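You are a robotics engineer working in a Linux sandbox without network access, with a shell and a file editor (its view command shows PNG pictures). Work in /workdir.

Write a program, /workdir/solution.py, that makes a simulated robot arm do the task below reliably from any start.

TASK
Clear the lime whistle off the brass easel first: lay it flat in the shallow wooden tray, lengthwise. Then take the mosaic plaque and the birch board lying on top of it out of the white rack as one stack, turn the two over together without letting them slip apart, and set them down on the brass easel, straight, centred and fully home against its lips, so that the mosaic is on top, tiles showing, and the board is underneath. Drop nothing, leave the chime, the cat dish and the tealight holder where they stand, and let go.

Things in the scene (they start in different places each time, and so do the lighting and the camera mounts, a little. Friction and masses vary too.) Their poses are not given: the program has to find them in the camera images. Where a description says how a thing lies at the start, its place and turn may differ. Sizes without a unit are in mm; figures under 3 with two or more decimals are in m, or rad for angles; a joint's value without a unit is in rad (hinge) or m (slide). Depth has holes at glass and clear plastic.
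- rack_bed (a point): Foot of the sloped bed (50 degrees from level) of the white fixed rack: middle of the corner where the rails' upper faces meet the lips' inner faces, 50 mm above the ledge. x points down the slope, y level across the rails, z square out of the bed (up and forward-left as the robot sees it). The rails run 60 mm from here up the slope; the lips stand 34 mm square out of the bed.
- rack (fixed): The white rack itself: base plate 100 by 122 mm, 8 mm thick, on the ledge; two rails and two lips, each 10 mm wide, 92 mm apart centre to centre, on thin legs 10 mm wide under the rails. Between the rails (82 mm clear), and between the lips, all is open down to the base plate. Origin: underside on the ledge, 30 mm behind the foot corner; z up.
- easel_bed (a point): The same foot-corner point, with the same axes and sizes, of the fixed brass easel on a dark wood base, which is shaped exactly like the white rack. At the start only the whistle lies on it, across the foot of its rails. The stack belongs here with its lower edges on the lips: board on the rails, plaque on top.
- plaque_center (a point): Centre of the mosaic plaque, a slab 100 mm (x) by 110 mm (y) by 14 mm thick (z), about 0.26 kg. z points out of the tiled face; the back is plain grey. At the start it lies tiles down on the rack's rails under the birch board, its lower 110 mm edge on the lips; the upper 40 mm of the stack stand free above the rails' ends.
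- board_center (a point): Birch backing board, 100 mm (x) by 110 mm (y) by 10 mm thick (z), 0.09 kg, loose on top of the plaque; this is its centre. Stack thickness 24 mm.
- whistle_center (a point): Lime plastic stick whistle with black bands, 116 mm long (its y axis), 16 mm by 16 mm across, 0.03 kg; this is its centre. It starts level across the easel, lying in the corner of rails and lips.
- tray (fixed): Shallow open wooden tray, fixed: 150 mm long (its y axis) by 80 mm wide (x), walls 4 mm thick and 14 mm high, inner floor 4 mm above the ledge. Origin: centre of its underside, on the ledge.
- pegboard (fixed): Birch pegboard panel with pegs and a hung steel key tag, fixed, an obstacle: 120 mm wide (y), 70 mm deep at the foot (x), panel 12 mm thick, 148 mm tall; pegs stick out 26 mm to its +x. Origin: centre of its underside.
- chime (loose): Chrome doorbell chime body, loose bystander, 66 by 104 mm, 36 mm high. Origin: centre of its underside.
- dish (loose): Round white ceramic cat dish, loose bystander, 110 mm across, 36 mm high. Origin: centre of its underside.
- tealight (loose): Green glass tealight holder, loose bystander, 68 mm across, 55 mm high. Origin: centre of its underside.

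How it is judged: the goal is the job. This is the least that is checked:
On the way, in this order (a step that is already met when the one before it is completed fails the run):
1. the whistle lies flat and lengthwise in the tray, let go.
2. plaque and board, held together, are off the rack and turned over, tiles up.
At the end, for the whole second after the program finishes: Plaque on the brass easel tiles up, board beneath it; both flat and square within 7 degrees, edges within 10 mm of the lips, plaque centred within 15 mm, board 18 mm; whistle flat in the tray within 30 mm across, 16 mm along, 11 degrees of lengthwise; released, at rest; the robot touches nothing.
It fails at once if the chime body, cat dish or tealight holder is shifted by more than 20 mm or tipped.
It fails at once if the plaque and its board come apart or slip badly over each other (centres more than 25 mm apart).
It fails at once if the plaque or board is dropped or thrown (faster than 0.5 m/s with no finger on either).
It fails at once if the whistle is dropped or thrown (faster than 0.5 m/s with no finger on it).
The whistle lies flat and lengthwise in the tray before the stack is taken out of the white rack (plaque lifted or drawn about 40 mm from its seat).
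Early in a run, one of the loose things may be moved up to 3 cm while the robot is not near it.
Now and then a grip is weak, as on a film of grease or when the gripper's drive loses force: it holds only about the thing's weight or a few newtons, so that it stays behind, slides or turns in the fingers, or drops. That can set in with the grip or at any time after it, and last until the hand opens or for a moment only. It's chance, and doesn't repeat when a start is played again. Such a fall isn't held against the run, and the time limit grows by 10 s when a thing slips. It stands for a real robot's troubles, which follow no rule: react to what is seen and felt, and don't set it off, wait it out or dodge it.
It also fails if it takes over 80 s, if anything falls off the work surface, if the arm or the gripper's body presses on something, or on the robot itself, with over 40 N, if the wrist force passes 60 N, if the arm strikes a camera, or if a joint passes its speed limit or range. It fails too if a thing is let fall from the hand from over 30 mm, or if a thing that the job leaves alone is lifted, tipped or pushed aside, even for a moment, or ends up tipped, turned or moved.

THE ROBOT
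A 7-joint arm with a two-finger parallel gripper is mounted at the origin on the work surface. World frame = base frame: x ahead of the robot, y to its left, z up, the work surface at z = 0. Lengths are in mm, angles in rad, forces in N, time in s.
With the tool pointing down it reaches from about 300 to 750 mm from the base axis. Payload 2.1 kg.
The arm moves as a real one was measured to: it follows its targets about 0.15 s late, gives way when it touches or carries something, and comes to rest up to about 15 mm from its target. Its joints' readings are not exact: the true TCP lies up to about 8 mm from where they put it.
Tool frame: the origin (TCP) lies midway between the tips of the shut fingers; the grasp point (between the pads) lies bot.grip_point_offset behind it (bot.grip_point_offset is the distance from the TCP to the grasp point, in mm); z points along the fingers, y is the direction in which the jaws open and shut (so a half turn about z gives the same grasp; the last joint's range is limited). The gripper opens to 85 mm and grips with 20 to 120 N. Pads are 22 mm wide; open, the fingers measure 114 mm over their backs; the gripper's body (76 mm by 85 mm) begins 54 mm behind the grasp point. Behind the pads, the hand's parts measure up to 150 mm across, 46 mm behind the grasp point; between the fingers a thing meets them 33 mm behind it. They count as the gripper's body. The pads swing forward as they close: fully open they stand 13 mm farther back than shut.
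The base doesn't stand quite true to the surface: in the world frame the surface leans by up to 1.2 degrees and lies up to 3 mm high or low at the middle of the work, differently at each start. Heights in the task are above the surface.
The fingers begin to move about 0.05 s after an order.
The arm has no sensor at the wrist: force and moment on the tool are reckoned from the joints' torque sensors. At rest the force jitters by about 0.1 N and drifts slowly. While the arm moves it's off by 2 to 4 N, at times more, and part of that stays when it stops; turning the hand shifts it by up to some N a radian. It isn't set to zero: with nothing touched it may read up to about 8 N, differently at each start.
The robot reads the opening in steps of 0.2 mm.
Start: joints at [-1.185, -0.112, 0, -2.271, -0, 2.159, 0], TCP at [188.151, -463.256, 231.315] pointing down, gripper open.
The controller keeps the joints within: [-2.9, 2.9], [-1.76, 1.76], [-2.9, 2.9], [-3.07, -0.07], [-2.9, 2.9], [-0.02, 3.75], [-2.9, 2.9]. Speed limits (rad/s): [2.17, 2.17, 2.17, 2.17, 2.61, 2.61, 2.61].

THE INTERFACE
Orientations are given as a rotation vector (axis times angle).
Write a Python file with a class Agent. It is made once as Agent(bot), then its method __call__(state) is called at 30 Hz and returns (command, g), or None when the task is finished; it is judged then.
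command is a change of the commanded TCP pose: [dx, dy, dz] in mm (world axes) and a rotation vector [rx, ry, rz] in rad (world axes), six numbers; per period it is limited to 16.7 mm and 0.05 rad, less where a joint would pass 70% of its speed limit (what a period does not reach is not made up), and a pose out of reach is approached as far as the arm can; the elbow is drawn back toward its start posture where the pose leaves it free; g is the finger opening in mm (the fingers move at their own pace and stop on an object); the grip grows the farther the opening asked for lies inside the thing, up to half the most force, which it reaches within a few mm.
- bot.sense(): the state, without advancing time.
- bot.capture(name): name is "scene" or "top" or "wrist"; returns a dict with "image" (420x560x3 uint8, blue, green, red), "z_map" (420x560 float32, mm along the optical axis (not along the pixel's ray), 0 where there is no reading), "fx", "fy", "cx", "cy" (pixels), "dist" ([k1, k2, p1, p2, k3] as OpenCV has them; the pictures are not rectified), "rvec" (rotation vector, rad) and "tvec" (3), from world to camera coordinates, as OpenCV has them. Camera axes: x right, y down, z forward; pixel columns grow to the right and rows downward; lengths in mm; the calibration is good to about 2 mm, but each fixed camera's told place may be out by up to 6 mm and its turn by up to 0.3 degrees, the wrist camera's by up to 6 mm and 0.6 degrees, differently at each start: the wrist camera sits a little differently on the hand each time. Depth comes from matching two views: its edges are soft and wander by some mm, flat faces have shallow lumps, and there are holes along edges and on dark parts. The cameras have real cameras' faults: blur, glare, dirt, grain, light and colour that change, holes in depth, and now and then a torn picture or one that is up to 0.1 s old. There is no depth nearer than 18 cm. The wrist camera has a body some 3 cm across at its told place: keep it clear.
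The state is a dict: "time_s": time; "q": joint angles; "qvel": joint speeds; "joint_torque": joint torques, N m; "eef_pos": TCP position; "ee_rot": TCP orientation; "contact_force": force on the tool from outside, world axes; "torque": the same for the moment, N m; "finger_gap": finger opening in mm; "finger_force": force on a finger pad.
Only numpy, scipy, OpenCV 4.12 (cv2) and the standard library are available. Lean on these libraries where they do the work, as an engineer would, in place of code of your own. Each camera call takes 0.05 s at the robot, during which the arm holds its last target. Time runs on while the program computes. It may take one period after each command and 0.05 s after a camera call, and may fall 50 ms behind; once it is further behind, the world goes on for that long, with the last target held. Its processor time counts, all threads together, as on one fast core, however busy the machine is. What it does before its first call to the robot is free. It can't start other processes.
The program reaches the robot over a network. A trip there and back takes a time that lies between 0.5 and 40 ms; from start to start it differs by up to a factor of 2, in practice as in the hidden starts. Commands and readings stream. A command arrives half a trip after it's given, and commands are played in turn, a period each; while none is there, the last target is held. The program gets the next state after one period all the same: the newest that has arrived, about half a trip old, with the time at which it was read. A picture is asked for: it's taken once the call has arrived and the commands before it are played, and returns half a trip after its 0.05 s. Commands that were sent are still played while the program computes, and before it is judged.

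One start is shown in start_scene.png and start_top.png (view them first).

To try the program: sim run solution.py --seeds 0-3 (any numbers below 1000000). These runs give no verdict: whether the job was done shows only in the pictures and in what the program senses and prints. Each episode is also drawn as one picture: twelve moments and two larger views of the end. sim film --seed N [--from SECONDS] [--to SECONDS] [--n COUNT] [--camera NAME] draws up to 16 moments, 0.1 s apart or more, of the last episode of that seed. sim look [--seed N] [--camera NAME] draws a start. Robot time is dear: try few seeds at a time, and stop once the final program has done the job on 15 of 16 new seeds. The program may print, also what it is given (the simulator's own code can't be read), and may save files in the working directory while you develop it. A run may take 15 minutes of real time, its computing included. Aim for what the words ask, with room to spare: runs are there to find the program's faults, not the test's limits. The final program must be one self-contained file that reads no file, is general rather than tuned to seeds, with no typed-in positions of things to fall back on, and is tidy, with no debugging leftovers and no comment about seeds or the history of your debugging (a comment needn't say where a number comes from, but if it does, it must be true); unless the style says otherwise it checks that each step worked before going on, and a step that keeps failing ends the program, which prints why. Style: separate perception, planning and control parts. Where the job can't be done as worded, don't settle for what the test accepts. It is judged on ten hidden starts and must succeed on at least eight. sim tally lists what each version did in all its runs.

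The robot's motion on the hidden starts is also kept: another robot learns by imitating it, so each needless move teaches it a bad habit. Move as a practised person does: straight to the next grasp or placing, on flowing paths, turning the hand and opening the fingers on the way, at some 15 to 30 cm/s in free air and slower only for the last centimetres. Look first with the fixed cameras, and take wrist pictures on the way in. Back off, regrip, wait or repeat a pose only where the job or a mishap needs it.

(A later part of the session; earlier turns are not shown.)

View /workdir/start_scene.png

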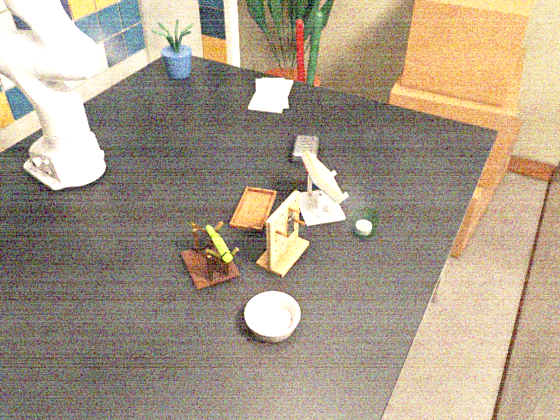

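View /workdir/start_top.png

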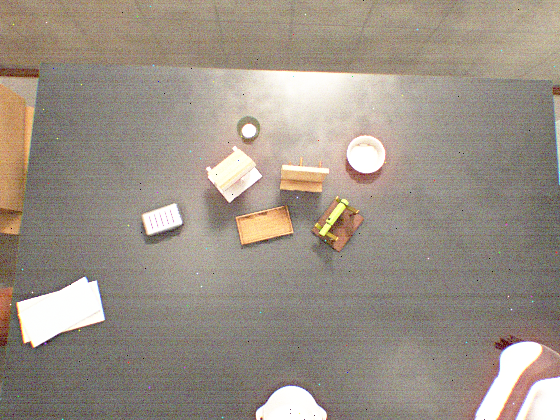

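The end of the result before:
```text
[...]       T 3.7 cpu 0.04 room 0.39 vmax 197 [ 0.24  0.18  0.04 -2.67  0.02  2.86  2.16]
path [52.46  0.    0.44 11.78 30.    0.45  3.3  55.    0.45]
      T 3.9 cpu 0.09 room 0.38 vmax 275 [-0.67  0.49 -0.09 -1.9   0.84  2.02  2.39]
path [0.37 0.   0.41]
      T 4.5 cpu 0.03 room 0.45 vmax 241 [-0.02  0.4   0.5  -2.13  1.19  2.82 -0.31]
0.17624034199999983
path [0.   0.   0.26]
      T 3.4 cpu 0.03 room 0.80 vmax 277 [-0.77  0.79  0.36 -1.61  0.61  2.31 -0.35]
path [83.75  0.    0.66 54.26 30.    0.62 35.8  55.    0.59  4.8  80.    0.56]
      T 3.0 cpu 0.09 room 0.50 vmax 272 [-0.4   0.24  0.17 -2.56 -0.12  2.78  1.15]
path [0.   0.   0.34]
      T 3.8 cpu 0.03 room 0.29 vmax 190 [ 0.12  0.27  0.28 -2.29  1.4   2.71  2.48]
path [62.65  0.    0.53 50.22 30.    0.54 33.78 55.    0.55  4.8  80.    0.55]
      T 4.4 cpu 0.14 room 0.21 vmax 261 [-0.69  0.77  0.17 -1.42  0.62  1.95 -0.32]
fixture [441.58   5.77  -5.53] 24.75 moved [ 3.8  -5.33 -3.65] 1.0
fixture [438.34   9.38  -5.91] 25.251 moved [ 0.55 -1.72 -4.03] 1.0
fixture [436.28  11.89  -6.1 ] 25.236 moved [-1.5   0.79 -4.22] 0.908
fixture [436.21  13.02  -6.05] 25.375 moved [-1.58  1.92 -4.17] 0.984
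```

```bash
cd /workdir; cat > go.sh <<'E'
#!/bin/bash
# usage: go.sh seeds [fault file]
python3 mk.py $2; sim run dev.py --seeds $1 > out.txt
while IFS= read -r l; do case "$l" in *"/workdir/data/r"*) f=$(echo $l); echo "$l"; grep -vE "pads| path | easel 0| rack 0| tray 0|in tray.* 6[0-9]" $f.txt | cut -c1-170;; *drawn*|*printed*) ;; *) echo "$l";; esac; done < out.txt
E
chmod +x go.sh; ./go.sh 1-1; ./go.sh 4-7
```

```text
seed 1: ran (21.95 s, 0.62 s of it while the program computed)
  peaks (forces smoothed over 0.04 s; joint_speed as a share of its limit): {'wrist_N': 12.26, 'joint_speed': 0.43}
    /workdir/data/r1799216444_531_87
0.00 plan 2.8 -0.56 -1.1 0.56 -3.65 -0.51 [-20.  -8.]
3.92 fixture [497.77 323.92   3.98] 59.76 moved [  8.44 -10.55   2.54] 0.8
3.92 whistle [-0. -0. -0.] [ 0. -0. -0.] 120 [-62.  57.]
4.39 fixture [501.63 324.36   4.64] 59.62 moved [3.86 0.45 0.67] 0.77
4.39 whistle [ 0. -0.  0.] [ 0.  0. -0.] 120 [-61.  58.]
5.49 close [-1.07 -0.47  0.55 -0.01 -0.    0.  ]
5.83 closed 16.69 58.44 [-3.82 -1.   -0.82 -0.01  0.    0.  ]
7.16 fixture [536.82  87.17   6.  ] 28.58 moved [ 6.64 -0.78  2.82] 1.0
7.62 fixture [531.73  87.04   4.3 ] 28.85 moved [-5.09 -0.13 -1.7 ] 1.0
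9.36 touch True [-1.37  0.81  5.48] [ -2.97  -1.59 -11.69  -0.     0.01   0.01]
10.29 fixture [529.77  87.73   3.76] 28.83 moved [-1.96  0.69 -0.54] 0.96
10.29 whistle [ 0.   -0.    8.24] [ 0.74 -0.    0.  ] 115 [-59.  58.]
10.29 in tray [ 8.23 -0.5  12.  ] [0.01 1.   0.  ]
12.36 fixture [ 518.35 -351.32    4.07] 66.64 moved [-6.07 -8.32  1.48] 0.86
12.36 stack [-0.25 -0.51 -0.25] [-0.    0.   -0.15] 0.71
12.83 fixture [ 516.11 -349.13    2.39] 66.48 moved [-2.24  2.19 -1.67] 0.8
12.83 stack [-1.36  1.2  -0.48] [ 0.   -0.    0.04] 0.58
13.13 fixture [ 515.48 -348.9     2.2 ] 66.58 moved [-0.62  0.22 -0.2 ] 0.6
13.13 stack [-1.05  0.9  -1.06] [ 0.   -0.   -0.04] 0.9
13.93 close [ 2.91  1.57  0.28  0.   -0.02  0.01]
14.30 closed 23.37 59.97 [ 1.5   2.46 -3.37  0.    0.01  0.02]
15.10 kept 0.86
17.20 fixture [497.33 318.74  -0.89] 59.77 moved [-4.3  -5.62 -5.53] 0.86
17.67 fixture [502.39 321.22   2.63] 59.64 moved [5.06 2.48 3.52] 0.89
17.90 top slip 0.34 -12.5 0.0 0.0
17.90 top fine [-0.9   4.65  0.  ] -0.7 0.96
19.23 touch True [-2.82 -2.47  5.15] [ 0.5   1.86 -6.04  0.    0.   -0.  ]
19.23 seat [-0.93  0.66 -0.95]
20.52 fixture [502.32 321.3    4.02] 59.16 moved [-0.07  0.08  1.39] 0.83
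20.52 stack [-0.34 -4.45  0.18] [-0.   -0.   -0.05] 0.92
1 run
seed 4: ran (21.66 s, 1.02 s of it while the program computed)
  peaks (forces smoothed over 0.04 s; joint_speed as a share of its limit): {'wrist_N': 9.6, 'joint_speed': 0.41}
    /workdir/data/r1799216477_466_57
0.00 plan 1.02 -0.67 1.65 0.0 -0.23 -3.81 [-0.  0.]
2.70 fixture [ 472.01 -132.33    4.17] 54.05 moved [ 3.98 -5.01  2.98] 0.83
2.70 whistle [-0. -0. -0.] [ 0. -0. -0.] 122 [-63.  58.]
3.23 fixture [ 475.36 -134.16    5.6 ] 54.05 moved [ 3.35 -1.83  1.43] 0.79
3.23 whistle [-0. -0. -0.] [-0. -0. -0.] 122 [-63.  58.]
4.40 close [ 0.44  3.22  0.3  -0.   -0.    0.  ]
4.73 closed 14.31 61.26 [-3.79  2.79 -2.13  0.    0.01  0.  ]
7.03 fixture [465.52  56.93   6.58] 5.95 moved [1.85 4.64 1.75] 0.86
7.50 fixture [466.32  57.6    7.17] 6.35 moved [0.79 0.67 0.6 ] 0.98
9.13 touch True [ 0.2  -1.45  4.54] [ -4.49  -0.6  -10.92  -0.     0.01  -0.  ]
10.07 fixture [466.09  57.96   6.84] 6.49 moved [-0.23  0.37 -0.33] 1.0
10.07 whistle [0.   0.   4.67] [ 0.59  0.   -0.  ] 118 [-62.  55.]
10.07 in tray [ 4.64 -3.5  12.  ] [ 0.01  1.   -0.  ]
11.40 fixture [604.11 327.76   4.6 ] 79.3 moved [-1.64  0.44  0.44] 0.7
11.40 stack [-0.21  1.62 -0.3 ] [-0.    0.    0.12] 0.61
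11.87 fixture [607.62 326.41   4.11] 79.05 moved [ 3.51 -1.35 -0.49] 0.74
11.87 stack [-0.29  2.35 -0.06] [ 0.   -0.   -0.01] 0.61
12.97 close [-2.47  3.56 -0.23  0.    0.   -0.  ]
13.33 closed 23.37 60.51 [-5.67  3.11 -1.64  0.    0.01 -0.  ]
14.13 kept 0.9
16.80 fixture [ 481.14 -135.21    7.72] 54.18 moved [ 5.78 -1.05  2.12] 0.89
17.27 fixture [ 479.09 -135.32    6.27] 54.47 moved [-2.05 -0.11 -1.44] 0.89
17.50 top slip 0.76 -5.0 5.0 0.0
17.50 top fine [-0.56  3.98  0.  ] 1.87 0.92
18.93 touch True [-3.67 -2.2   6.22] [ -1.61   3.19 -10.64   0.     0.01  -0.  ]
18.93 seat [-0.23  3.46 -2.69]
20.23 fixture [ 476.32 -133.8     5.29] 54.66 moved [-2.77  1.52 -0.99] 0.82
20.23 stack [-0.47  6.24  0.35] [ 0.   -0.    0.27] 0.77
seed 5: ran (22.63 s, 0.67 s of it while the program computed)
  peaks (forces smoothed over 0.04 s; joint_speed as a share of its limit): {'wrist_N': 14.42, 'joint_speed': 0.43}
    /workdir/data/r1799216478_526_-11
0.00 plan 2.66 -0.68 -1.31 0.56 -4.02 -0.63 [-20.  -8.]
3.93 fixture [479.45 343.01   6.17] 50.98 moved [4.13 0.6  0.32] 0.84
3.93 whistle [0. 0. 0.] [0. 0. 0.] 120 [-58.  61.]
4.40 fixture [483.15 344.61   7.04] 51.45 moved [3.71 1.6  0.87] 0.72
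4.40 whistle [0. 0. 0.] [0. 0. 0.] 121 [-59.  61.]
5.50 close [-1.2  -0.19  0.84 -0.01 -0.01  0.  ]
5.83 closed 16.85 59.08 [-4.15 -0.4  -0.45 -0.01  0.    0.  ]
7.57 fixture [533.73 -10.99   1.72] 14.87 moved [ 8.07 -4.7   0.69] 0.0
8.03 fixture [527.47 -12.24   0.64] 14.64 moved [ 1.82 -5.94 -0.38] 0.93
8.33 fixture [526.28 -12.     0.27] 14.58 moved [-1.19  0.24 -0.38] 1.0
9.80 touch True [-2.38  0.13  3.76] [ -2.3   -0.83 -12.85  -0.     0.01   0.  ]
10.73 fixture [525.54 -11.28   0.14] 14.69 moved [-0.74  0.72 -0.12] 1.0
10.73 whistle [ 0.   -0.    7.46] [ 0.54 -0.    0.  ] 118 [-56.  61.]
10.73 in tray [ 7.48  2.5  12.  ] [0.01 1.   0.  ]
12.87 fixture [ 604.9  -243.11   -3.75] 43.92 moved [-1.39 -7.42  0.93] 0.88
12.87 stack [-0.11  1.02 -0.22] [-0.    0.    0.14] 0.89
13.33 fixture [ 604.31 -242.25   -5.05] 44.22 moved [-0.59  0.86 -1.3 ] 0.8
13.33 stack [-1.06  1.2  -0.32] [ 0.   -0.    0.01] 0.68
14.43 close [-0.05  2.17 -0.62  0.   -0.   -0.  ]
14.80 closed 23.37 59.78 [-0.29  3.29 -0.87  0.   -0.   -0.01]
15.60 kept 0.69
17.90 fixture [480.67 337.8    2.77] 50.86 moved [-2.48 -6.81 -4.27] 0.84
18.36 fixture [484.42 341.16   5.6 ] 50.97 moved [3.75 3.36 2.83] 0.73
18.59 top slip 0.42 -2.5 -2.5 0.0
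18.59 top fine [ 4.67  4.24 -0.  ] 0.05 0.93
19.91 touch True [-7.   -7.2  11.51] [ 1.61  0.15 -7.12  0.    0.   -0.  ]
19.91 seat [-1.21 -1.   -2.4 ]
21.21 fixture [482.94 340.93   6.44] 50.44 moved [-1.48 -0.23  0.84] 0.82
21.21 stack [-0.28 -2.85  0.06] [-0.   -0.   -0.21] 0.96
seed 6: ran (20.71 s, 0.85 s of it while the program computed)
  peaks (forces smoothed over 0.04 s; joint_speed as a share of its limit): {'wrist_N': 9.27, 'joint_speed': 0.59}
    /workdir/data/r1799216476_443_-97
0.00 plan 1.74 -0.59 -1.27 0.56 -3.37 -0.54 [-0. -8.]
2.75 fixture [ 664.98 -233.3     4.  ] 57.74 moved [-1.22 -3.55  5.92] 0.77
2.75 whistle [0. 0. 0.] [ 0. -0. -0.] 123 [-56.  66.]
3.22 fixture [ 667.69 -234.66    3.36] 57.27 moved [ 2.72 -1.36 -0.63] 0.69
3.22 whistle [ 0.  0. -0.] [ 0. -0.  0.] 121 [-56.  64.]
4.33 close [ 1.14  3.02 -1.2   0.   -0.   -0.  ]
4.66 closed 14.15 60.7 [-2.47  2.38 -4.02 -0.    0.01 -0.  ]
6.06 fixture [ 443.03 -103.22    5.41] 18.45 moved [ 4.39 -3.3  -0.76] 0.99
6.53 fixture [443.45 -97.61   8.2 ] 18.66 moved [0.42 5.61 2.79] 0.87
8.09 touch True [-2.    1.38  5.05] [ -4.92   0.84 -10.55   0.     0.01  -0.  ]
9.03 fixture [444.13 -94.27   7.62] 19.0 moved [ 0.68  3.34 -0.59] 0.81
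9.03 whistle [ 0.  -0.   3.5] [0.41 0.   0.  ] 116 [-63.  52.]
9.03 in tray [ 3.46 -5.5  12.  ] [0.01 1.   0.  ]
10.53 fixture [539.61 274.84   6.68] 81.54 moved [ 0.    0.44 -0.23] 0.65
10.53 stack [-0.34 -2.62 -1.  ] [ 0.   -0.    0.01] 0.62
11.00 fixture [543.61 274.7    7.06] 81.67 moved [ 4.   -0.14  0.39] 0.72
11.00 stack [-0.25 -1.72 -0.77] [ 0.   -0.   -0.08] 0.86
12.11 close [-2.33  3.75  0.56  0.    0.    0.  ]
12.47 closed 23.37 59.29 [-2.77  1.44  0.52 -0.    0.    0.  ]
13.44 kept 0.76
15.51 fixture [ 674.01 -238.97    8.47] 57.4 moved [ 6.32 -4.31  5.11] 0.94
15.98 fixture [ 671.49 -236.58    4.83] 56.88 moved [-2.52  2.39 -3.65] 0.81
16.22 top slip 0.71 -10.0 5.0 0.0
16.22 top fine [-1.67  0.22  0.  ] 0.21 0.97
17.95 touch True [-2.47 -2.63  6.  ] [  2.88   2.82 -14.39  -0.     0.     0.01]
17.95 seat [ 1.18 -0.58 -1.53]
19.25 fixture [ 669.29 -235.5     2.81] 56.91 moved [-2.21  1.08 -2.01] 0.76
19.25 stack [ 0.01 -0.51  0.55] [ 0.    0.   -0.06] 0.93
seed 7: ran (22.91 s, 1.06 s of it while the program computed)
  peaks (forces smoothed over 0.04 s; joint_speed as a share of its limit): {'wrist_N': 12.25, 'joint_speed': 0.55}
    /workdir/data/r1799216476_411_118
0.00 plan 11.46 -0.38 -1.89 0.0 -3.67 -0.38 [-0.  0.]
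4.20 fixture [591.16 332.58   5.91] 69.01 moved [ 7.55  0.09 -0.51] 0.81
4.20 whistle [ 0. -0.  0.] [ 0. -0.  0.] 94 [-61.  32.]
4.72 fixture [594.64 331.17   7.  ] 68.94 moved [ 3.48 -1.42  1.09] 0.73
4.72 whistle [ 0. -0.  0.] [0. 0. 0.] 119 [-58.  60.]
5.88 close [-1.59  2.61  1.45  0.   -0.    0.  ]
6.21 closed 14.63 60.08 [-3.88  0.59 -0.43 -0.    0.01  0.  ]
8.31 fixture [415.33 115.58   1.26] -15.94 moved [ 1.52 -2.89 -0.  ] 1.0
8.78 fixture [411.84 118.16   1.19] -15.98 moved [-3.49  2.58 -0.07] 1.0
10.40 touch True [-4.06 -1.2   6.75] [ -3.32  -1.33 -10.63  -0.     0.    -0.  ]
11.33 fixture [410.84 120.7    1.23] -15.93 moved [-1.    2.53  0.04] 1.0
11.33 whistle [ 0.   -0.    5.78] [ 0.78 -0.    0.  ] 118 [-55.  62.]
11.33 in tray [ 5.83  3.5  12.  ] [0.01 1.   0.  ]
12.93 fixture [ 531.34 -289.31   -3.36] 61.16 moved [-4.89 -4.95  1.44] 0.83
12.93 stack [-0.44  0.04 -0.09] [ 0.   -0.    0.09] 0.72
13.39 fixture [ 527.77 -288.4    -5.6 ] 61.31 moved [-3.56  0.91 -2.24] 0.83
13.39 stack [-0.49 -0.63 -0.02] [-0.   -0.    0.01] 0.84
14.74 close [ 2.28  3.11 -2.27  0.   -0.01  0.01]
15.11 closed 23.37 59.31 [-1.07  2.48 -2.18  0.    0.01  0.01]
15.91 kept 0.86
18.11 fixture [591.79 328.15   2.92] 68.69 moved [-2.85 -3.02 -4.08] 0.82
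18.57 fixture [596.8  330.23   6.69] 69.09 moved [5.01 2.08 3.77] 0.87
20.14 touch True [-2.2  -3.25  5.49] [ 0.88  2.78 -8.61 -0.    0.    0.  ]
20.14 seat [-1.83  0.58 -1.5 ]
21.44 fixture [596.13 329.73   7.45] 68.54 moved [-0.67 -0.5   0.76] 0.81
21.44 stack [-0.62  2.48  0.3 ] [ 0.   -0.   -0.05] 0.93
4 run
```

```bash
cd /workdir && python3 mk.py && wc solution.py && cat src/a_head.py src/b_perc.py; cat mk.py go.sh
```

```bash
cd /workdir && cat src/c_plan.py src/d_ctrl.py
```

```bash
cd /workdir && cat src/e_agent.py; ls; sim tally
```

```text
 1543  8242 70504 solution.py
"""Move the whistle to the tray, then turn the plaque and board over onto the easel.

Perception  finds the fixtures with the top camera and measures them again with the wrist
            camera on the way in, by fitting box models to depth and image edges.
Planning    builds flowing paths from overlapping strokes, and picks the turn of the hand and
            the carrying height that respect the joint ranges and clear the other things.
Control     streams the paths to the arm, removes its resting error and feels for contact.
Agent       runs the steps of the job, checks each one, and repeats or stops when one fails.

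Lengths are in mm, angles in rad, forces in N. A frame is a 4x4 matrix.
"""
import copy
import itertools
from collections import deque, namedtuple

import cv2
import numpy as np
from scipy.spatial import cKDTree
from scipy.spatial.transform import Rotation

cv2.setNumThreads(1)


class Mishap(Exception):
    """A step went wrong, and may be tried again."""


class StepFailed(Exception):
    """A step of the job cannot be done."""


# ======================================================================================
# Geometry
# ======================================================================================

UP = np.array([0.0, 0.0, 1.0])


def frame(position=(0, 0, 0), rotvec=(0, 0, 0)):
    T = np.eye(4)
    T[:3, :3] = cv2.Rodrigues(np.asarray(rotvec, float))[0]
    T[:3, 3] = position
    return T


def inverse(T):
    return np.linalg.inv(T)


def transform(T, points):
    return np.asarray(points) @ T[:3, :3].T + T[:3, 3]


def rotvec_of(T):
    return Rotation.from_matrix(T[:3, :3]).as_rotvec()


def unit(v):
    return v / np.maximum(np.linalg.norm(v, axis=-1, keepdims=True), 1e-9)


def heading(T):
    return np.arctan2(T[1, 0], T[0, 0])


def box(x, y, z, parent=np.eye(4)):
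    """A box spanning the given ranges of `parent`, as (centre frame, half sizes)."""
    span = np.array([x, y, z], float)
    return parent @ frame(span.mean(1)), np.abs(span[:, 1] - span[:, 0]) / 2


class Shape:
    """A union of boxes, with points every `spacing` on its edges and faces."""

    def __init__(self, boxes, spacing=None):
        self.boxes = boxes
        self.to_box = np.array([inverse(T) for T, _ in boxes])
        self.half = np.array([half for _, half in boxes])
        if spacing:
            self._sample(boxes, spacing)

    def _sample(self, boxes, spacing):
        edges, faces = [], []
        for T, half in boxes:
            axes, centre = T[:3, :3].T, T[:3, 3]
            ticks = [(np.arange(n) + 0.5 - n / 2) * 2 * h / n
                     for h, n in zip(half, np.ceil(2 * half / spacing))]
            for i, j, k in ((0, 1, 2), (1, 2, 0), (2, 0, 1)):
                for sj, sk in itertools.product((-1, 1), repeat=2):
                    middle = centre + sj * half[j] * axes[j] + sk * half[k] * axes[k]
                    edges += [(middle + t * axes[i], axes[i], sj * axes[j], sk * axes[k])
                              for t in ticks[i]]
                for s, a, b in itertools.product((-1, 1), ticks[j], ticks[k]):
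                    faces.append((centre + s * half[i] * axes[i] + a * axes[j] + b * axes[k],
                                  s * axes[i]))
        self.edges = np.array(edges)    # point, direction, normals of the two faces that meet
        self.faces = np.array(faces)    # point, normal

    def _in_boxes(self, points):
        return points @ self.to_box[:, :3, :3].transpose(0, 2, 1) + self.to_box[:, None, :3, 3]

    def distance(self, points):
        """Signed distance of each point from the surface, and its gradient."""
        local = self._in_boxes(points)
        excess = np.abs(local) - self.half[:, None]
        outside, deepest = np.maximum(excess, 0), excess.max(2)
        each = np.linalg.norm(outside, axis=2) + np.minimum(deepest, 0)
        pick = each.argmin(0), np.arange(len(points))
        outward = np.where(deepest[pick][:, None] > 0, outside[pick],
                           excess[pick] == deepest[pick][:, None])
        outward = unit(outward * np.sign(local[pick]))
        return each[pick], np.einsum("ni,nij->nj", outward, self.to_box[pick[0], :3, :3])

    def hides(self, points, eye):
        """Whether a box stands between `eye` and each point."""
        start = self._in_boxes(eye[None])
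        ray = self._in_boxes(points) - start + 1e-9
        half = self.half[:, None] - 0.3
        a, b = (-half - start) / ray, (half - start) / ray
        enter, leave = np.minimum(a, b).max(2), np.maximum(a, b).min(2)
        return ((enter < leave) & (enter < 1) & (leave > 0)).any(0)


# ======================================================================================
# The things and the hand
# ======================================================================================

SLOPE = np.radians(50)
BED = frame((30, 0, 50), (0, SLOPE, 0))     # foot of the bed, in the frame of a rack or easel
STACK_SEAT = BED @ frame((-50, 0, 12))      # centre of a stack that is fully home
WHISTLE_SEAT = BED @ frame((-8, 0, 8))
STACK_THICKNESS = 24.0
WHISTLE_THICKNESS = 16.0
TRAY_FLOOR = 4.0
PAD_MIDDLE = 18.7       # how far the middle of the pads lies behind the TCP


def stand_boxes():
    """The rack or the easel: base plate, rails, lips and legs."""
    boxes = [box((-46, 54), (-61, 61), (0, 8))]
    for y in ((41, 51), (-51, -41)):
        boxes += [box((-60, 0), y, (-6, 0), BED), box((0, 6), y, (-6, 34), BED),
                  box((-14, -4), y, (8, 80)), box((22, 32), y, (8, 46))]
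    return boxes


def stack_box(centre=np.eye(4)):
    return box((-50, 50), (-55, 55), (-12, 12), centre)


def layered_stack():
    """The stack as it lies in the rack, with an edge between tiles, plaque and board."""
    shape = Shape([box((-50, 50), (-55, 55), z) for z in ((-12, -9), (-9, 2), (2, 12))], 4)
    on_seam = np.abs(shape.edges[:, 0, 2, None] - (-9, 2)).min(1) < 0.01
    lower_twin = on_seam & (shape.edges[:, 2:, 2].sum(1) > 0)
    for side in (2, 3):     # a seam shows only from the side
        flat = on_seam & (np.abs(shape.edges[:, side, 2]) > 0.5)
        shape.edges[flat, side] = shape.edges[flat, 5 - side]
    shape.edges = shape.edges[~lower_twin]
    return shape


def whistle_box(centre=np.eye(4)):
    return box((-8, 8), (-58, 58), (-8, 8), centre)


def pad_boxes(gap):
    """The two finger pads in the tool frame."""
    tip = -13 * (max(gap - 10, 0) / 75) ** 2
    return [box((-11, 11), (s * gap / 2, s * (gap / 2 + 6.8)), (tip - 37, tip)) for s in (-1, 1)]


def hand_boxes(gap):
    """The gripper in the tool frame: pads, linkage and body."""
    boxes = pad_boxes(gap) + [box((-38, 38), (-43, 43), (-170, -72))]
    for s in (-1, 1):
        boxes += [box((-14, 14), (s * gap / 2, s * (gap / 2 + 15)), (-55, -25)),
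                  box((-20, 20), (0, s * (54 + gap / 4)), (-105, -52))]
    return boxes


STAND = Shape(stand_boxes(), 6)
STACK = layered_stack()
TILES = Shape([box((-50, 50), (-55, 55), (-12, -11))], 4)
WHISTLE = Shape([whistle_box()], 3)
LOADED_RACK = Shape(stand_boxes() + [stack_box(STACK_SEAT)], 6)
LOADED_EASEL = Shape(stand_boxes() + [whistle_box(WHISTLE_SEAT)], 6)
TRAY = Shape([box((-40, 40), (-75, 75), (0, 14))], 6)


# ======================================================================================
# Perception
# ======================================================================================

class View:
    """One picture with its camera's pose."""

    def __init__(self, shot):
        self.image = cv2.GaussianBlur(shot["image"].astype(np.float32), (0, 0), 0.8)
        self.depth = shot["z_map"]
        self.K = np.array([[shot["fx"], 0, shot["cx"]], [0, shot["fy"], shot["cy"]], [0, 0, 1]])
        self.dist = np.asarray(shot["dist"], float)
        self.pose = inverse(frame(shot["tvec"], shot["rvec"]))
        self.surface = None     # a frame on the work surface, as this picture has it
        self.tool = None        # wrist pictures only: the tool frame, and the gripper's shape in it
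        self.hand = None
        self.bleed = 0.0        # how far outlines lie outside the things, in pixels

    @property
    def eye(self):
        return self.pose[:3, 3]

    def project(self, points):
        """Pixels of world points; those behind the camera land outside the picture."""
        local = transform(inverse(self.pose), points)
        xy = local[..., :2] / np.maximum(local[..., 2:], 1.0)
        r2 = np.minimum((xy ** 2).sum(-1, keepdims=True), 4.0)
        xy = xy * (1 + self.dist[0] * r2 + self.dist[1] * r2 ** 2)
        return xy * np.diag(self.K)[:2] + self.K[:2, 2]

    def contains(self, pixels, margin=2):
        size = np.array(self.depth.shape[::-1])
        return ((pixels >= margin) & (pixels < size - 1 - margin)).all(-1)

    def sample(self, pixels, image=None):
        """Colours at a two-dimensional array of pixels."""
        return cv2.remap(self.image if image is None else image, pixels.astype(np.float32), None,
                         cv2.INTER_LINEAR, borderMode=cv2.BORDER_REPLICATE)

    def points(self, mask):
        """World points of the pixels in `mask` that have a depth."""
        v, u = np.nonzero(mask & (self.depth > 0))
        if not len(u):
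            return np.zeros((0, 3))
        xy = cv2.undistortPoints(np.c_[u, v].astype(np.float32)[:, None], self.K, self.dist)
        return transform(self.pose, np.c_[xy[:, 0], np.ones(len(u))] * self.depth[v, u, None])

    def cloud(self, stride=1, around=None, max_step=None):
        """World points, optionally only those seen among the points `around`, or off depth edges."""
        mask = np.zeros(self.depth.shape, bool)
        window = np.s_[::stride, ::stride]
        if around is not None:
            pixels = np.clip(self.project(around), 0, 1000).astype(int)
            (u0, v0), (u1, v1) = np.maximum(pixels.min(0) - 12, 0), pixels.max(0) + 12
            window = np.s_[v0:v1:stride, u0:u1:stride]
        mask[window] = True
        if max_step is not None:
            mask &= cv2.morphologyEx(self.depth, cv2.MORPH_GRADIENT, np.ones((3, 3))) < max_step
        return self.points(mask)

    def sees(self, points):
        """Whether world points lie in the picture and are not behind the gripper or the arm."""
        pixels = self.project(points)
        seen = self.contains(pixels)
        if self.hand is not None:
            to_tool = inverse(self.tool)
            return seen & ~self.hand.hides(transform(to_tool, points), transform(to_tool, self.eye))
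        u, v = np.rint(pixels[seen]).astype(int).T
        nearer_by = transform(inverse(self.pose), points[seen])[:, 2] - self.depth[v, u]
        seen[seen] = (self.depth[v, u] == 0) | (nearer_by < 60)
        return seen

    def tint(self, name):
        """How "lime" or how "wood" each pixel is in hue, taking the picture's median as grey."""
        level = cv2.log(cv2.GaussianBlur(self.image, (0, 0), 0.8) + 20)
        b, g, r = cv2.split(level - np.median(level[::8, ::8], (0, 1)))
        return np.minimum(g - b, 3 * (g - r) + 0.1) if name == "lime" else np.minimum(r - b, 3 * (r - g))

    def silhouettes(self, name):
        """The same view as one channel that is bright on things of that tint, even in shadow."""
        view = copy.copy(self)
        view.image = 250 * np.clip(self.tint(name), -0.05, 0.45)
        view.bleed = 2.0
        return view


def merge_shots(shots):
    """One less noisy shot from several by a camera that stands still."""
    depth = np.array([s["z_map"] for s in shots])
    count = (depth > 0).sum(0)
    mean = np.where(2 * count > len(shots), depth.sum(0) / np.maximum(count, 1), 0)
    image = np.median([s["image"] for s in shots], 0)
    return dict(shots[0], image=image, z_map=mean.astype(np.float32))


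def fit_surface(points, guess):
    """The frame `guess`, tilted and raised onto the work surface among `points`."""
    local = transform(inverse(guess), points)
    local = local[(np.abs(local[:, 2]) < 30) & (np.linalg.norm(local[:, :2], axis=1) < 400)]
    if len(local) < 100:
        return guess
    A = np.c_[local[:, :2], np.ones(len(local))]
    keep = np.ones(len(local), bool)
    for _ in range(6):
        plane = np.linalg.lstsq(A[keep], local[keep, 2], rcond=None)[0]
        error = np.abs(local[:, 2] - A @ plane)
        keep = error < 2.5 * np.median(error)
    return guess @ frame((0, 0, plane[2]), (plane[1], -plane[0], 0))


class EdgeProfiles:
    """Image contrast across each visible edge point of a shape, `reach` pixels to each side.

    In a one-channel view only the outline counts, and only where it is brighter inside.
    """

    def __init__(self, view, shape, pose, reach):
        eye = transform(inverse(pose), view.eye)
        point, along, side_a, side_b = shape.edges.transpose(1, 0, 2)
        sight = unit(eye - point)
        facing = np.c_[(sight * side_a).sum(1), (sight * side_b).sum(1)]
        outline = facing.min(1) < 0.05
        keep = (facing.max(1) > 0.05) & (outline | (view.image.ndim == 3))
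        keep[keep] = ~shape.hides(point[keep], eye)
        keep[keep] = view.sees(transform(pose, point[keep]))
        self.reach, self.count = reach, int(keep.sum())
        if not self.count:
            return
        foreshortening = np.linalg.norm(np.cross(sight, along), axis=1)
        self.weight = (np.where(outline, 1.0, 0.5) * foreshortening)[keep]
        point, along = point[keep], along[keep]
        nudges = np.concatenate([along[None], np.tile(np.eye(3)[:, None], (1, self.count, 1))])
        self.pixels = view.project(transform(pose, point))
        nudged = view.project(transform(pose, point + nudges)) - self.pixels
        self.tangent = unit(nudged[0])
        normal = self.tangent[:, ::-1] * (1, -1)
        outward = ((self.pixels - view.project(pose[:3, 3])) * normal).sum(1, keepdims=True) > 0
        self.normal = np.where(outward, normal, -normal)
        self.pixels += view.bleed * self.normal
        shift = (nudged[1:] * self.normal).sum(2).T
        self.jacobian = np.c_[shift, np.cross(point, shift)]       # pixels per mm and per rad
        self.offsets = np.arange(-reach, reach + 1)
        self.read(view)

    def read(self, view):
        across = np.arange(-self.reach - 1, self.reach + 2)[:, None]
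        line = self.pixels[:, None] + across * self.normal[:, None]
        colour = sum(view.sample(line + t * self.tangent[:, None]) for t in (-1.5, 0, 1.5)) / 3
        drop = colour[:, :-2] - colour[:, 2:]
        self.contrast = np.linalg.norm(drop, axis=2) if drop.ndim == 3 else np.maximum(drop, 0)
        self.strength = self.contrast / (self.contrast + 20)

    def score(self, twists):
        """Mean edge strength under the shape after each of the small motions `twists`."""
        index = np.rint(twists @ self.jacobian.T).astype(int) + self.reach
        index = np.clip(index, 0, 2 * self.reach)
        return self.strength[np.arange(self.count), index] @ self.weight / self.weight.sum()
< truncated lines 349-476 >
...height_layers(points), template_at,
                               np.radians(np.arange(-10, 101, 10)))

    def find_tray(self, view, points):
        """Match a low wood-brown rectangle."""
        xy = np.moveaxis(np.indices(self.SIZE), 0, 2) * self.CELL + self.CORNER
        rim = transform(self.surface, np.dstack([xy, np.full(self.SIZE, 10.0)]))
        wood = np.clip(view.sample(view.project(rim), view.tint("wood")) / 0.3, 0, 1)
        wood -= 2 * cv2.dilate(self.marks(points[points[:, 2] > 30, :2]), np.ones((3, 3), np.uint8))
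        x, y = np.mgrid[-25:26, -25:26] * self.CELL

        def template_at(yaw):
            beyond = np.maximum(np.abs(x * np.cos(yaw) + y * np.sin(yaw)) - 40,
                                np.abs(y * np.cos(yaw) - x * np.sin(yaw)) - 75)
            inside, ring = beyond < 0, (beyond > 3) & (beyond < 15)
            return inside / inside.sum(), -0.7 * ring / ring.sum()

        return self.best_match((wood, np.maximum(wood, 0)), template_at,
                               np.radians(np.arange(-90, 90, 7.5)))


def survey_view(shot):
    """A fixed camera's view, with its depth scaled so that the work surface lies at height 0."""
    view = View(shot)
    middle = frame((500, 0, 0))
    height = fit_surface(view.cloud(4), middle)[2, 3]
    view.depth = view.depth * np.float32(view.eye[2] / (view.eye[2] - height))
    view.surface = fit_surface(view.cloud(4), middle) @ inverse(middle)
    return view


def glass_points(view, height=50.0):
    """Points at `height` over the wide holes that glass leaves in the depth."""
    holes = cv2.morphologyEx((view.depth == 0).astype(np.uint8), cv2.MORPH_OPEN, np.ones((6, 6)))
    rays = copy.copy(view)
    rays.depth = np.ones_like(view.depth)
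    rays = rays.points(holes > 0) - view.eye
    return view.eye + rays * (height - view.eye[2]) / rays[:, 2:]


class Layout:
    """Where the easel, the rack and the tray stand, and the points of everything else that is tall.

    The top camera's frames are out by some mm, much alike for all. Each wrist measurement replaces
    one frame, and its `drift` from the surveyed place is passed on to what is not yet measured.
    """

    def __init__(self, top_shots, scene_shots):
        top, scene = survey_view(merge_shots(top_shots)), survey_view(merge_shots(scene_shots))
        self.surface = top.surface
        grid = PlanGrid(top.surface)
        points = transform(inverse(top.surface), top.cloud())
        self.surveyed = {}
        for name, shape, (pose, score) in (
                ("easel", LOADED_EASEL, grid.find_stand(points, LOADED_EASEL)),
                ("rack", LOADED_RACK, grid.find_stand(points, LOADED_RACK)),
                ("tray", TRAY, grid.find_tray(top, points))):
            if score < 0.3:
                raise Mishap(f"the top camera does not find the {name}")
            self.surveyed[name], support = fit_fixture(top, shape, pose, (10, 10, 1, 0, 0, 0.12))
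            DBG(name, score, support, self.surveyed[name][:3, 3], np.degrees(heading(self.surveyed[name])))
        self.measured = {}
        self.drift = np.zeros(3)
        self.rack_loaded = True
        self._clutter = self._find_clutter(top, scene)

    def _find_clutter(self, top, scene):
        cloud = np.vstack([top.cloud(max_step=60), scene.cloud(max_step=60), glass_points(top)])
        height, radius = transform(inverse(self.surface), cloud)[:, 2], np.hypot(*cloud[:, :2].T)
        cloud = cloud[(height > 22) & (height < 165) & (radius > 250) & (radius < 950)
                      & (cloud[:, 0] > 150)]
        cloud = np.unique(np.rint(cloud / 6), axis=0) * 6
        for stand, _ in self.stands():
            cloud = cloud[(np.abs(transform(inverse(stand), cloud)[:, :2]) > (72, 76)).any(1)]
        crowded = cKDTree(cloud).query(cloud, 6)[0][:, -1] < 13
        return cKDTree(cloud[crowded])

    def __getitem__(self, name):
        return self.measured.get(name, frame(self.drift) @ self.surveyed[name])

    def __setitem__(self, name, T):
        self.measured[name] = T
        self.drift = T[:3, 3] - self.surveyed[name][:3, 3]

    def stands(self):
        return (self["easel"], STAND), (self["rack"], LOADED_RACK if self.rack_loaded else STAND)

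    def clutter_distance(self, points):
        return self._clutter.query(points - self.drift, distance_upper_bound=120)[0]

    def top_view(self, shot):
        """A view by the top camera, shifted to agree with the latest wrist measurement."""
        view = survey_view(shot)
        view.pose = frame(self.drift) @ view.pose
        return view


class WristCamera:
    """Takes wrist pictures, and corrects the camera's told place by where it sees the pads."""

    def __init__(self, bot):
        self.bot = bot
        self.mount = None
        self.pad_offsets = []

    def look(self, calibrate=False, held_boxes=()):
        shot = self.bot.capture("wrist")
        state = self.bot.sense()
        view = View(shot)
        if self.mount is None:      # the first picture is taken at rest
            self.mount = inverse(frame(state["eef_pos"], state["ee_rot"])) @ view.pose
        tool = view.pose @ inverse(self.mount)
        if calibrate:
            self._measure_pads(view, tool, state["finger_gap"])
        if self.pad_offsets:
            offset, support = np.hsplit(np.array(self.pad_offsets), [3])
            agreement = np.exp(-((offset[:, None] - offset) ** 2).sum(2) / 8) @ support
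            weight = (support * agreement)[:, 0] ** 2
            view.pose = tool @ frame(-np.average(offset, 0, weight)) @ self.mount
        view.tool, view.hand = tool, Shape(hand_boxes(state["finger_gap"]) + list(held_boxes))
        return view

    def _measure_pads(self, view, tool, gap):
        pads = Shape(pad_boxes(gap), 2.5)
        pads.edges = pads.edges[pads.edges[:, 0, 2] > pads.edges[:, 0, 2].max() - 31]
        seen, support = fit_shape(view, pads, tool, (6, 6, 6, 0, 0, 0), use_depth=False)
        offset = (inverse(tool) @ seen)[:3, 3]
        DBG("pads", gap, offset, support)
        if support > 0.4 and np.linalg.norm(offset) < 10:
            self.pad_offsets.append(np.r_[offset, support])


def measure_fixture(view, shape, pose):
    """A fixture's frame as the wrist camera sees it, or None if the picture does not bear it out."""
    view.surface = fit_surface(view.cloud(8), pose)
    seen, support = fit_fixture(view, shape, view.surface, (22, 22, 1.5, 0.005, 0.005, 0.06))
    DBG("fixture", seen[:3, 3], np.degrees(heading(seen)), "moved", seen[:3, 3] - pose[:3, 3], support)
    return seen if support > 0.5 else None


def consensus(frames, tolerance=6.5):
    """The newest of the frames if an earlier one agrees with it, else None."""
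    agreed = any(np.linalg.norm(T[:3, 3] - frames[-1][:3, 3]) < tolerance for T in frames[:-1])
    return frames[-1] if agreed else None


def medoid(frames):
    """The frame nearest to all the others; of two, the newer."""
    return min(reversed(frames), key=lambda T: sum(np.linalg.norm(T[:3, 3] - other[:3, 3])
                                                   for other in frames))


def measure_stack(view, pose, leeway):
    """The stack's frame near `pose`, or None if it is not there."""
    seen, support = fit_shape(view, STACK, pose, leeway)
    DBG("stack", (inverse(pose) @ seen)[:3, 3], np.degrees(rotvec_of(inverse(pose) @ seen)), support)
    return seen if support > 0.6 else None


class GripCheck:
    """Remembers the held stack's edges in a wrist picture, to tell whether it stays put."""

    def __init__(self, view, held):
        edges = self.edges = EdgeProfiles(view, STACK, view.tool @ held, 5)
        if edges.count:
            offset, weight = edges.nearest(3.0)
            edges.pixels = edges.pixels + offset[:, None] * edges.normal
            telling = np.abs(edges.jacobian[:, [0, 1, 5]]) @ (5, 5, 0.1)    # pixels moved by a slip
            self.weight = np.minimum(weight, 0.25) * np.minimum(telling, 4)

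    def has_moved(self, view):
        if not self.edges.count:
            return False
        self.edges.read(view)
        offset, weight = self.edges.nearest(0.7)
        kept = ((np.abs(offset) < 1.0) & (weight > 0)) @ self.weight / (self.weight.sum() + 1e-9)
        DBG("kept", kept)
        return kept < 0.5


def locate_held_stack(view, tool, held):
    """The stack's frame in the tool's after any sliding and turning between the pads, or None.

    `view` is a fixed camera's, and sees the tiles. Each cell of their plane is marked as lying on
    the stack, as seen past, or as hidden, and the stack's outline is matched to the marks.
    """
    cell = 2.5
    x, y = np.mgrid[-48:49, -48:49] * cell
    plane = transform(tool @ held, np.dstack([x, y, np.full(x.shape, -STACK_THICKNESS / 2)]))
    depth = cv2.remap(view.depth, view.project(plane).astype(np.float32), None, cv2.INTER_NEAREST)
    beyond = depth - transform(inverse(view.pose), plane)[..., 2]
    core = (np.hypot(x - 15, y) < 30) & (np.abs(beyond) < 35)
    if core.sum() < 100:
        return None
    beyond -= np.median(beyond[core])
    marks = ((beyond > -12) & (beyond < 7)).astype(np.float32) - (beyond > 15)
    pads = transform(inverse(held), (0, 0, -PAD_MIDDLE))
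    u, v = np.mgrid[-32:33, -32:33] * cell
    best = (-np.inf,)
    for turn in np.radians(np.arange(-44, 45, 2)):
        cos, sin = np.cos(turn), np.sin(turn)
        outline = (np.abs(u * cos + v * sin) < 50) & (np.abs(v * cos - u * sin) < 55)
        score = cv2.filter2D(marks, -1, outline.astype(np.float32) / outline.sum())
        grip_x, grip_y = (pads[0] - x) * cos + (pads[1] - y) * sin, (pads[1] - y) * cos - (pads[0] - x) * sin
        score[(grip_x > -12) | (grip_x < -70) | (np.abs(grip_y) > 40)] = -1
        score -= 0.0002 * np.hypot(x, y)
        best = max(best, (score.max(), turn, score.argmax()))
    score, turn, index = best
    DBG("top slip", score, x.flat[index], y.flat[index], np.degrees(turn))
    if score < 0.25:
        return None
    rough = tool @ held @ frame((x.flat[index], y.flat[index], 0), (0, 0, turn))
    seen, support = fit_shape(view, TILES, rough, (10, 6, 0, 0, 0, 0.04), use_depth=False)
    seen = inverse(tool) @ (seen if support > 0.6 else rough)
    DBG("top fine", (inverse(held) @ seen)[:3, 3], np.degrees(heading(inverse(held) @ seen)), support)
    return seen


def measure_whistle(view, pose, leeway):
    """The whistle's frame near `pose`, by its lime sides and ends, or None if that is unclear."""
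    view = view.silhouettes("lime")
    seen, _ = fit_shape(view, WHISTLE, pose, leeway, use_depth=False)
    along = np.arange(-90.0, 91.0)
    strip = transform(seen, [[(-6, y, z) for y in along] for z in (-5, 0, 5)])
    lime = view.sample(view.project(strip)).max(0)
    lime = along[lime > max(15, 0.4 * np.percentile(lime, 80))]
    lime = max(np.split(lime, 1 + np.nonzero(np.diff(lime) > 10)[0]), key=len)     # across its bands
    DBG("whistle", (inverse(pose) @ seen)[:3, 3], np.degrees(rotvec_of(inverse(pose) @ seen)), len(lime), lime[[0, -1]] if len(lime) else 0)
    if len(lime) < 30:
        return None
    if abs(lime[-1] - lime[0] - 116) < 10:
        return seen @ frame((0, (lime[0] + lime[-1]) / 2, 0))
    middle = min(lime[0] + 58, lime[-1] - 58, key=abs)      # one end is hidden or in glare
    return seen @ frame((0, middle, 0)) if abs(middle) < 10 else None


def locate_whistle(view, surface):
    """The whistle's frame anywhere in a view (y along it, x downward), or None."""
    lime = view.tint("lime")
    mask = cv2.morphologyEx((lime > 0.13).astype(np.uint8), cv2.MORPH_OPEN, np.ones((3, 3)))
    count, labels, stats, _ = cv2.connectedComponentsWithStats(cv2.dilate(mask, np.ones((7, 7))))
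    best, strongest = None, 0.0
    for label in 1 + np.argsort(-stats[1:, cv2.CC_STAT_AREA])[:8]:
        blob = (labels == label) & (mask > 0)
        points = view.points(blob)
        height = transform(inverse(surface), points)[:, 2]
        points = points[(height > -15) & (height < 150) & (np.hypot(*points[:, :2].T) < 850)]
        if len(points) < 30:
            continue
        axis = np.linalg.svd(points - points.mean(0), full_matrices=False)[2][0]
        down = unit(axis * axis[2] - UP)
        T = frame(points.mean(0))
        T[:3, :3] = np.c_[down, axis, np.cross(down, axis)]
        low, top, high = np.percentile(transform(inverse(T), points), (1.5, 25, 98.5), axis=0)
        size, strength = high - low, lime[blob].mean()
        DBG("blob", T[:3, 3], size, strength)
        if 85 < size[1] < 135 and size[2] < 35 and strength > strongest:
            middle = (low + high) / 2
            best, strongest = T @ frame((top[0] + WHISTLE_THICKNESS / 2, *middle[1:])), strength
    return best
"""Builds solution.py (debug lines stripped) and dev.py (logging) from src/."""
import glob,re,sys
s=''.join(open(f).read() for f in sorted(glob.glob('/workdir/src/*.py')))
open('/workdir/solution.py','w').write(re.sub(r'(?m)^ *DBG\(.*\n','',s))
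open('/workdir/dev.py','w').write(s+'''
import pickle,time,os
np.set_printoptions(precision=2,suppress=True,linewidth=200)
_now=[0.0];_txt=[]
def DBG(*a): _txt.append('%.2f '%_now[0]+' '.join(str(round(float(x),2) if isinstance(x,(float,np.floating)) else x) for x in a))
_Agent=Agent
class _Bot:
    def __init__(s,b): s.b=b;s.pics=[];s.grip_point_offset=b.grip_point_offset
    def sense(s): return s.b.sense()
    def capture(s,n):
        c=s.b.capture(n);s.pics.append((n,c,s.b.sense()));return c
class Agent(_Agent):
    def __init__(s,bot):
        super().__init__(_Bot(bot));s.log=[];s.cmd=[];s.views=[]
        look=s.camera.look
        def wrapped(*a,**k):
            v=look(*a,**k);s.views.append((len(s.bot.pics)-1,v.pose,v.tool));return v
        s.camera.look=wrapped
    def __call__(s,st):
        _now[0]=st['time_s']
        try: r=super().__call__(st)
        except Exception:
            import traceback;print(traceback.format_exc());r=None
        if r is not None and 'FAULT' in globals(): r=FAULT(s,st,r)
        s.log.append((st,s.arm.pose.copy(),s.arm.offset.copy(),s.arm.opening));s.cmd.append((s.arm.commanded,s.arm.directions))
        if r is None or st['time_s']>79:
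            L=s.layout;tag='%d_%d'%tuple(L['tray'][:2,3]) if L else 'x';name='/workdir/data/r%d_%s'%(time.time(),tag)
            pickle.dump(dict(log=s.log,pics=s.bot.pics,views=s.views,cmd=s.cmd,layout=L and (L['easel'],L['rack'],L['tray'])),open(name+'.pkl','wb'))
            open(name+'.txt','w').write('\\n'.join(_txt)+'\\n');print(name);return None
        return r
'''+(open(sys.argv[1]).read() if len(sys.argv)>1 else ''))
#!/bin/bash
# usage: go.sh seeds [fault file]
python3 mk.py $2; sim run dev.py --seeds $1 > out.txt
while IFS= read -r l; do case "$l" in *"/workdir/data/r"*) f=$(echo $l); echo "$l"; grep -vE "pads| path | easel 0| rack 0| tray 0|in tray.* 6[0-9]" $f.txt | cut -c1-170;; *drawn*|*printed*) ;; *) echo "$l";; esac; done < out.txt
```

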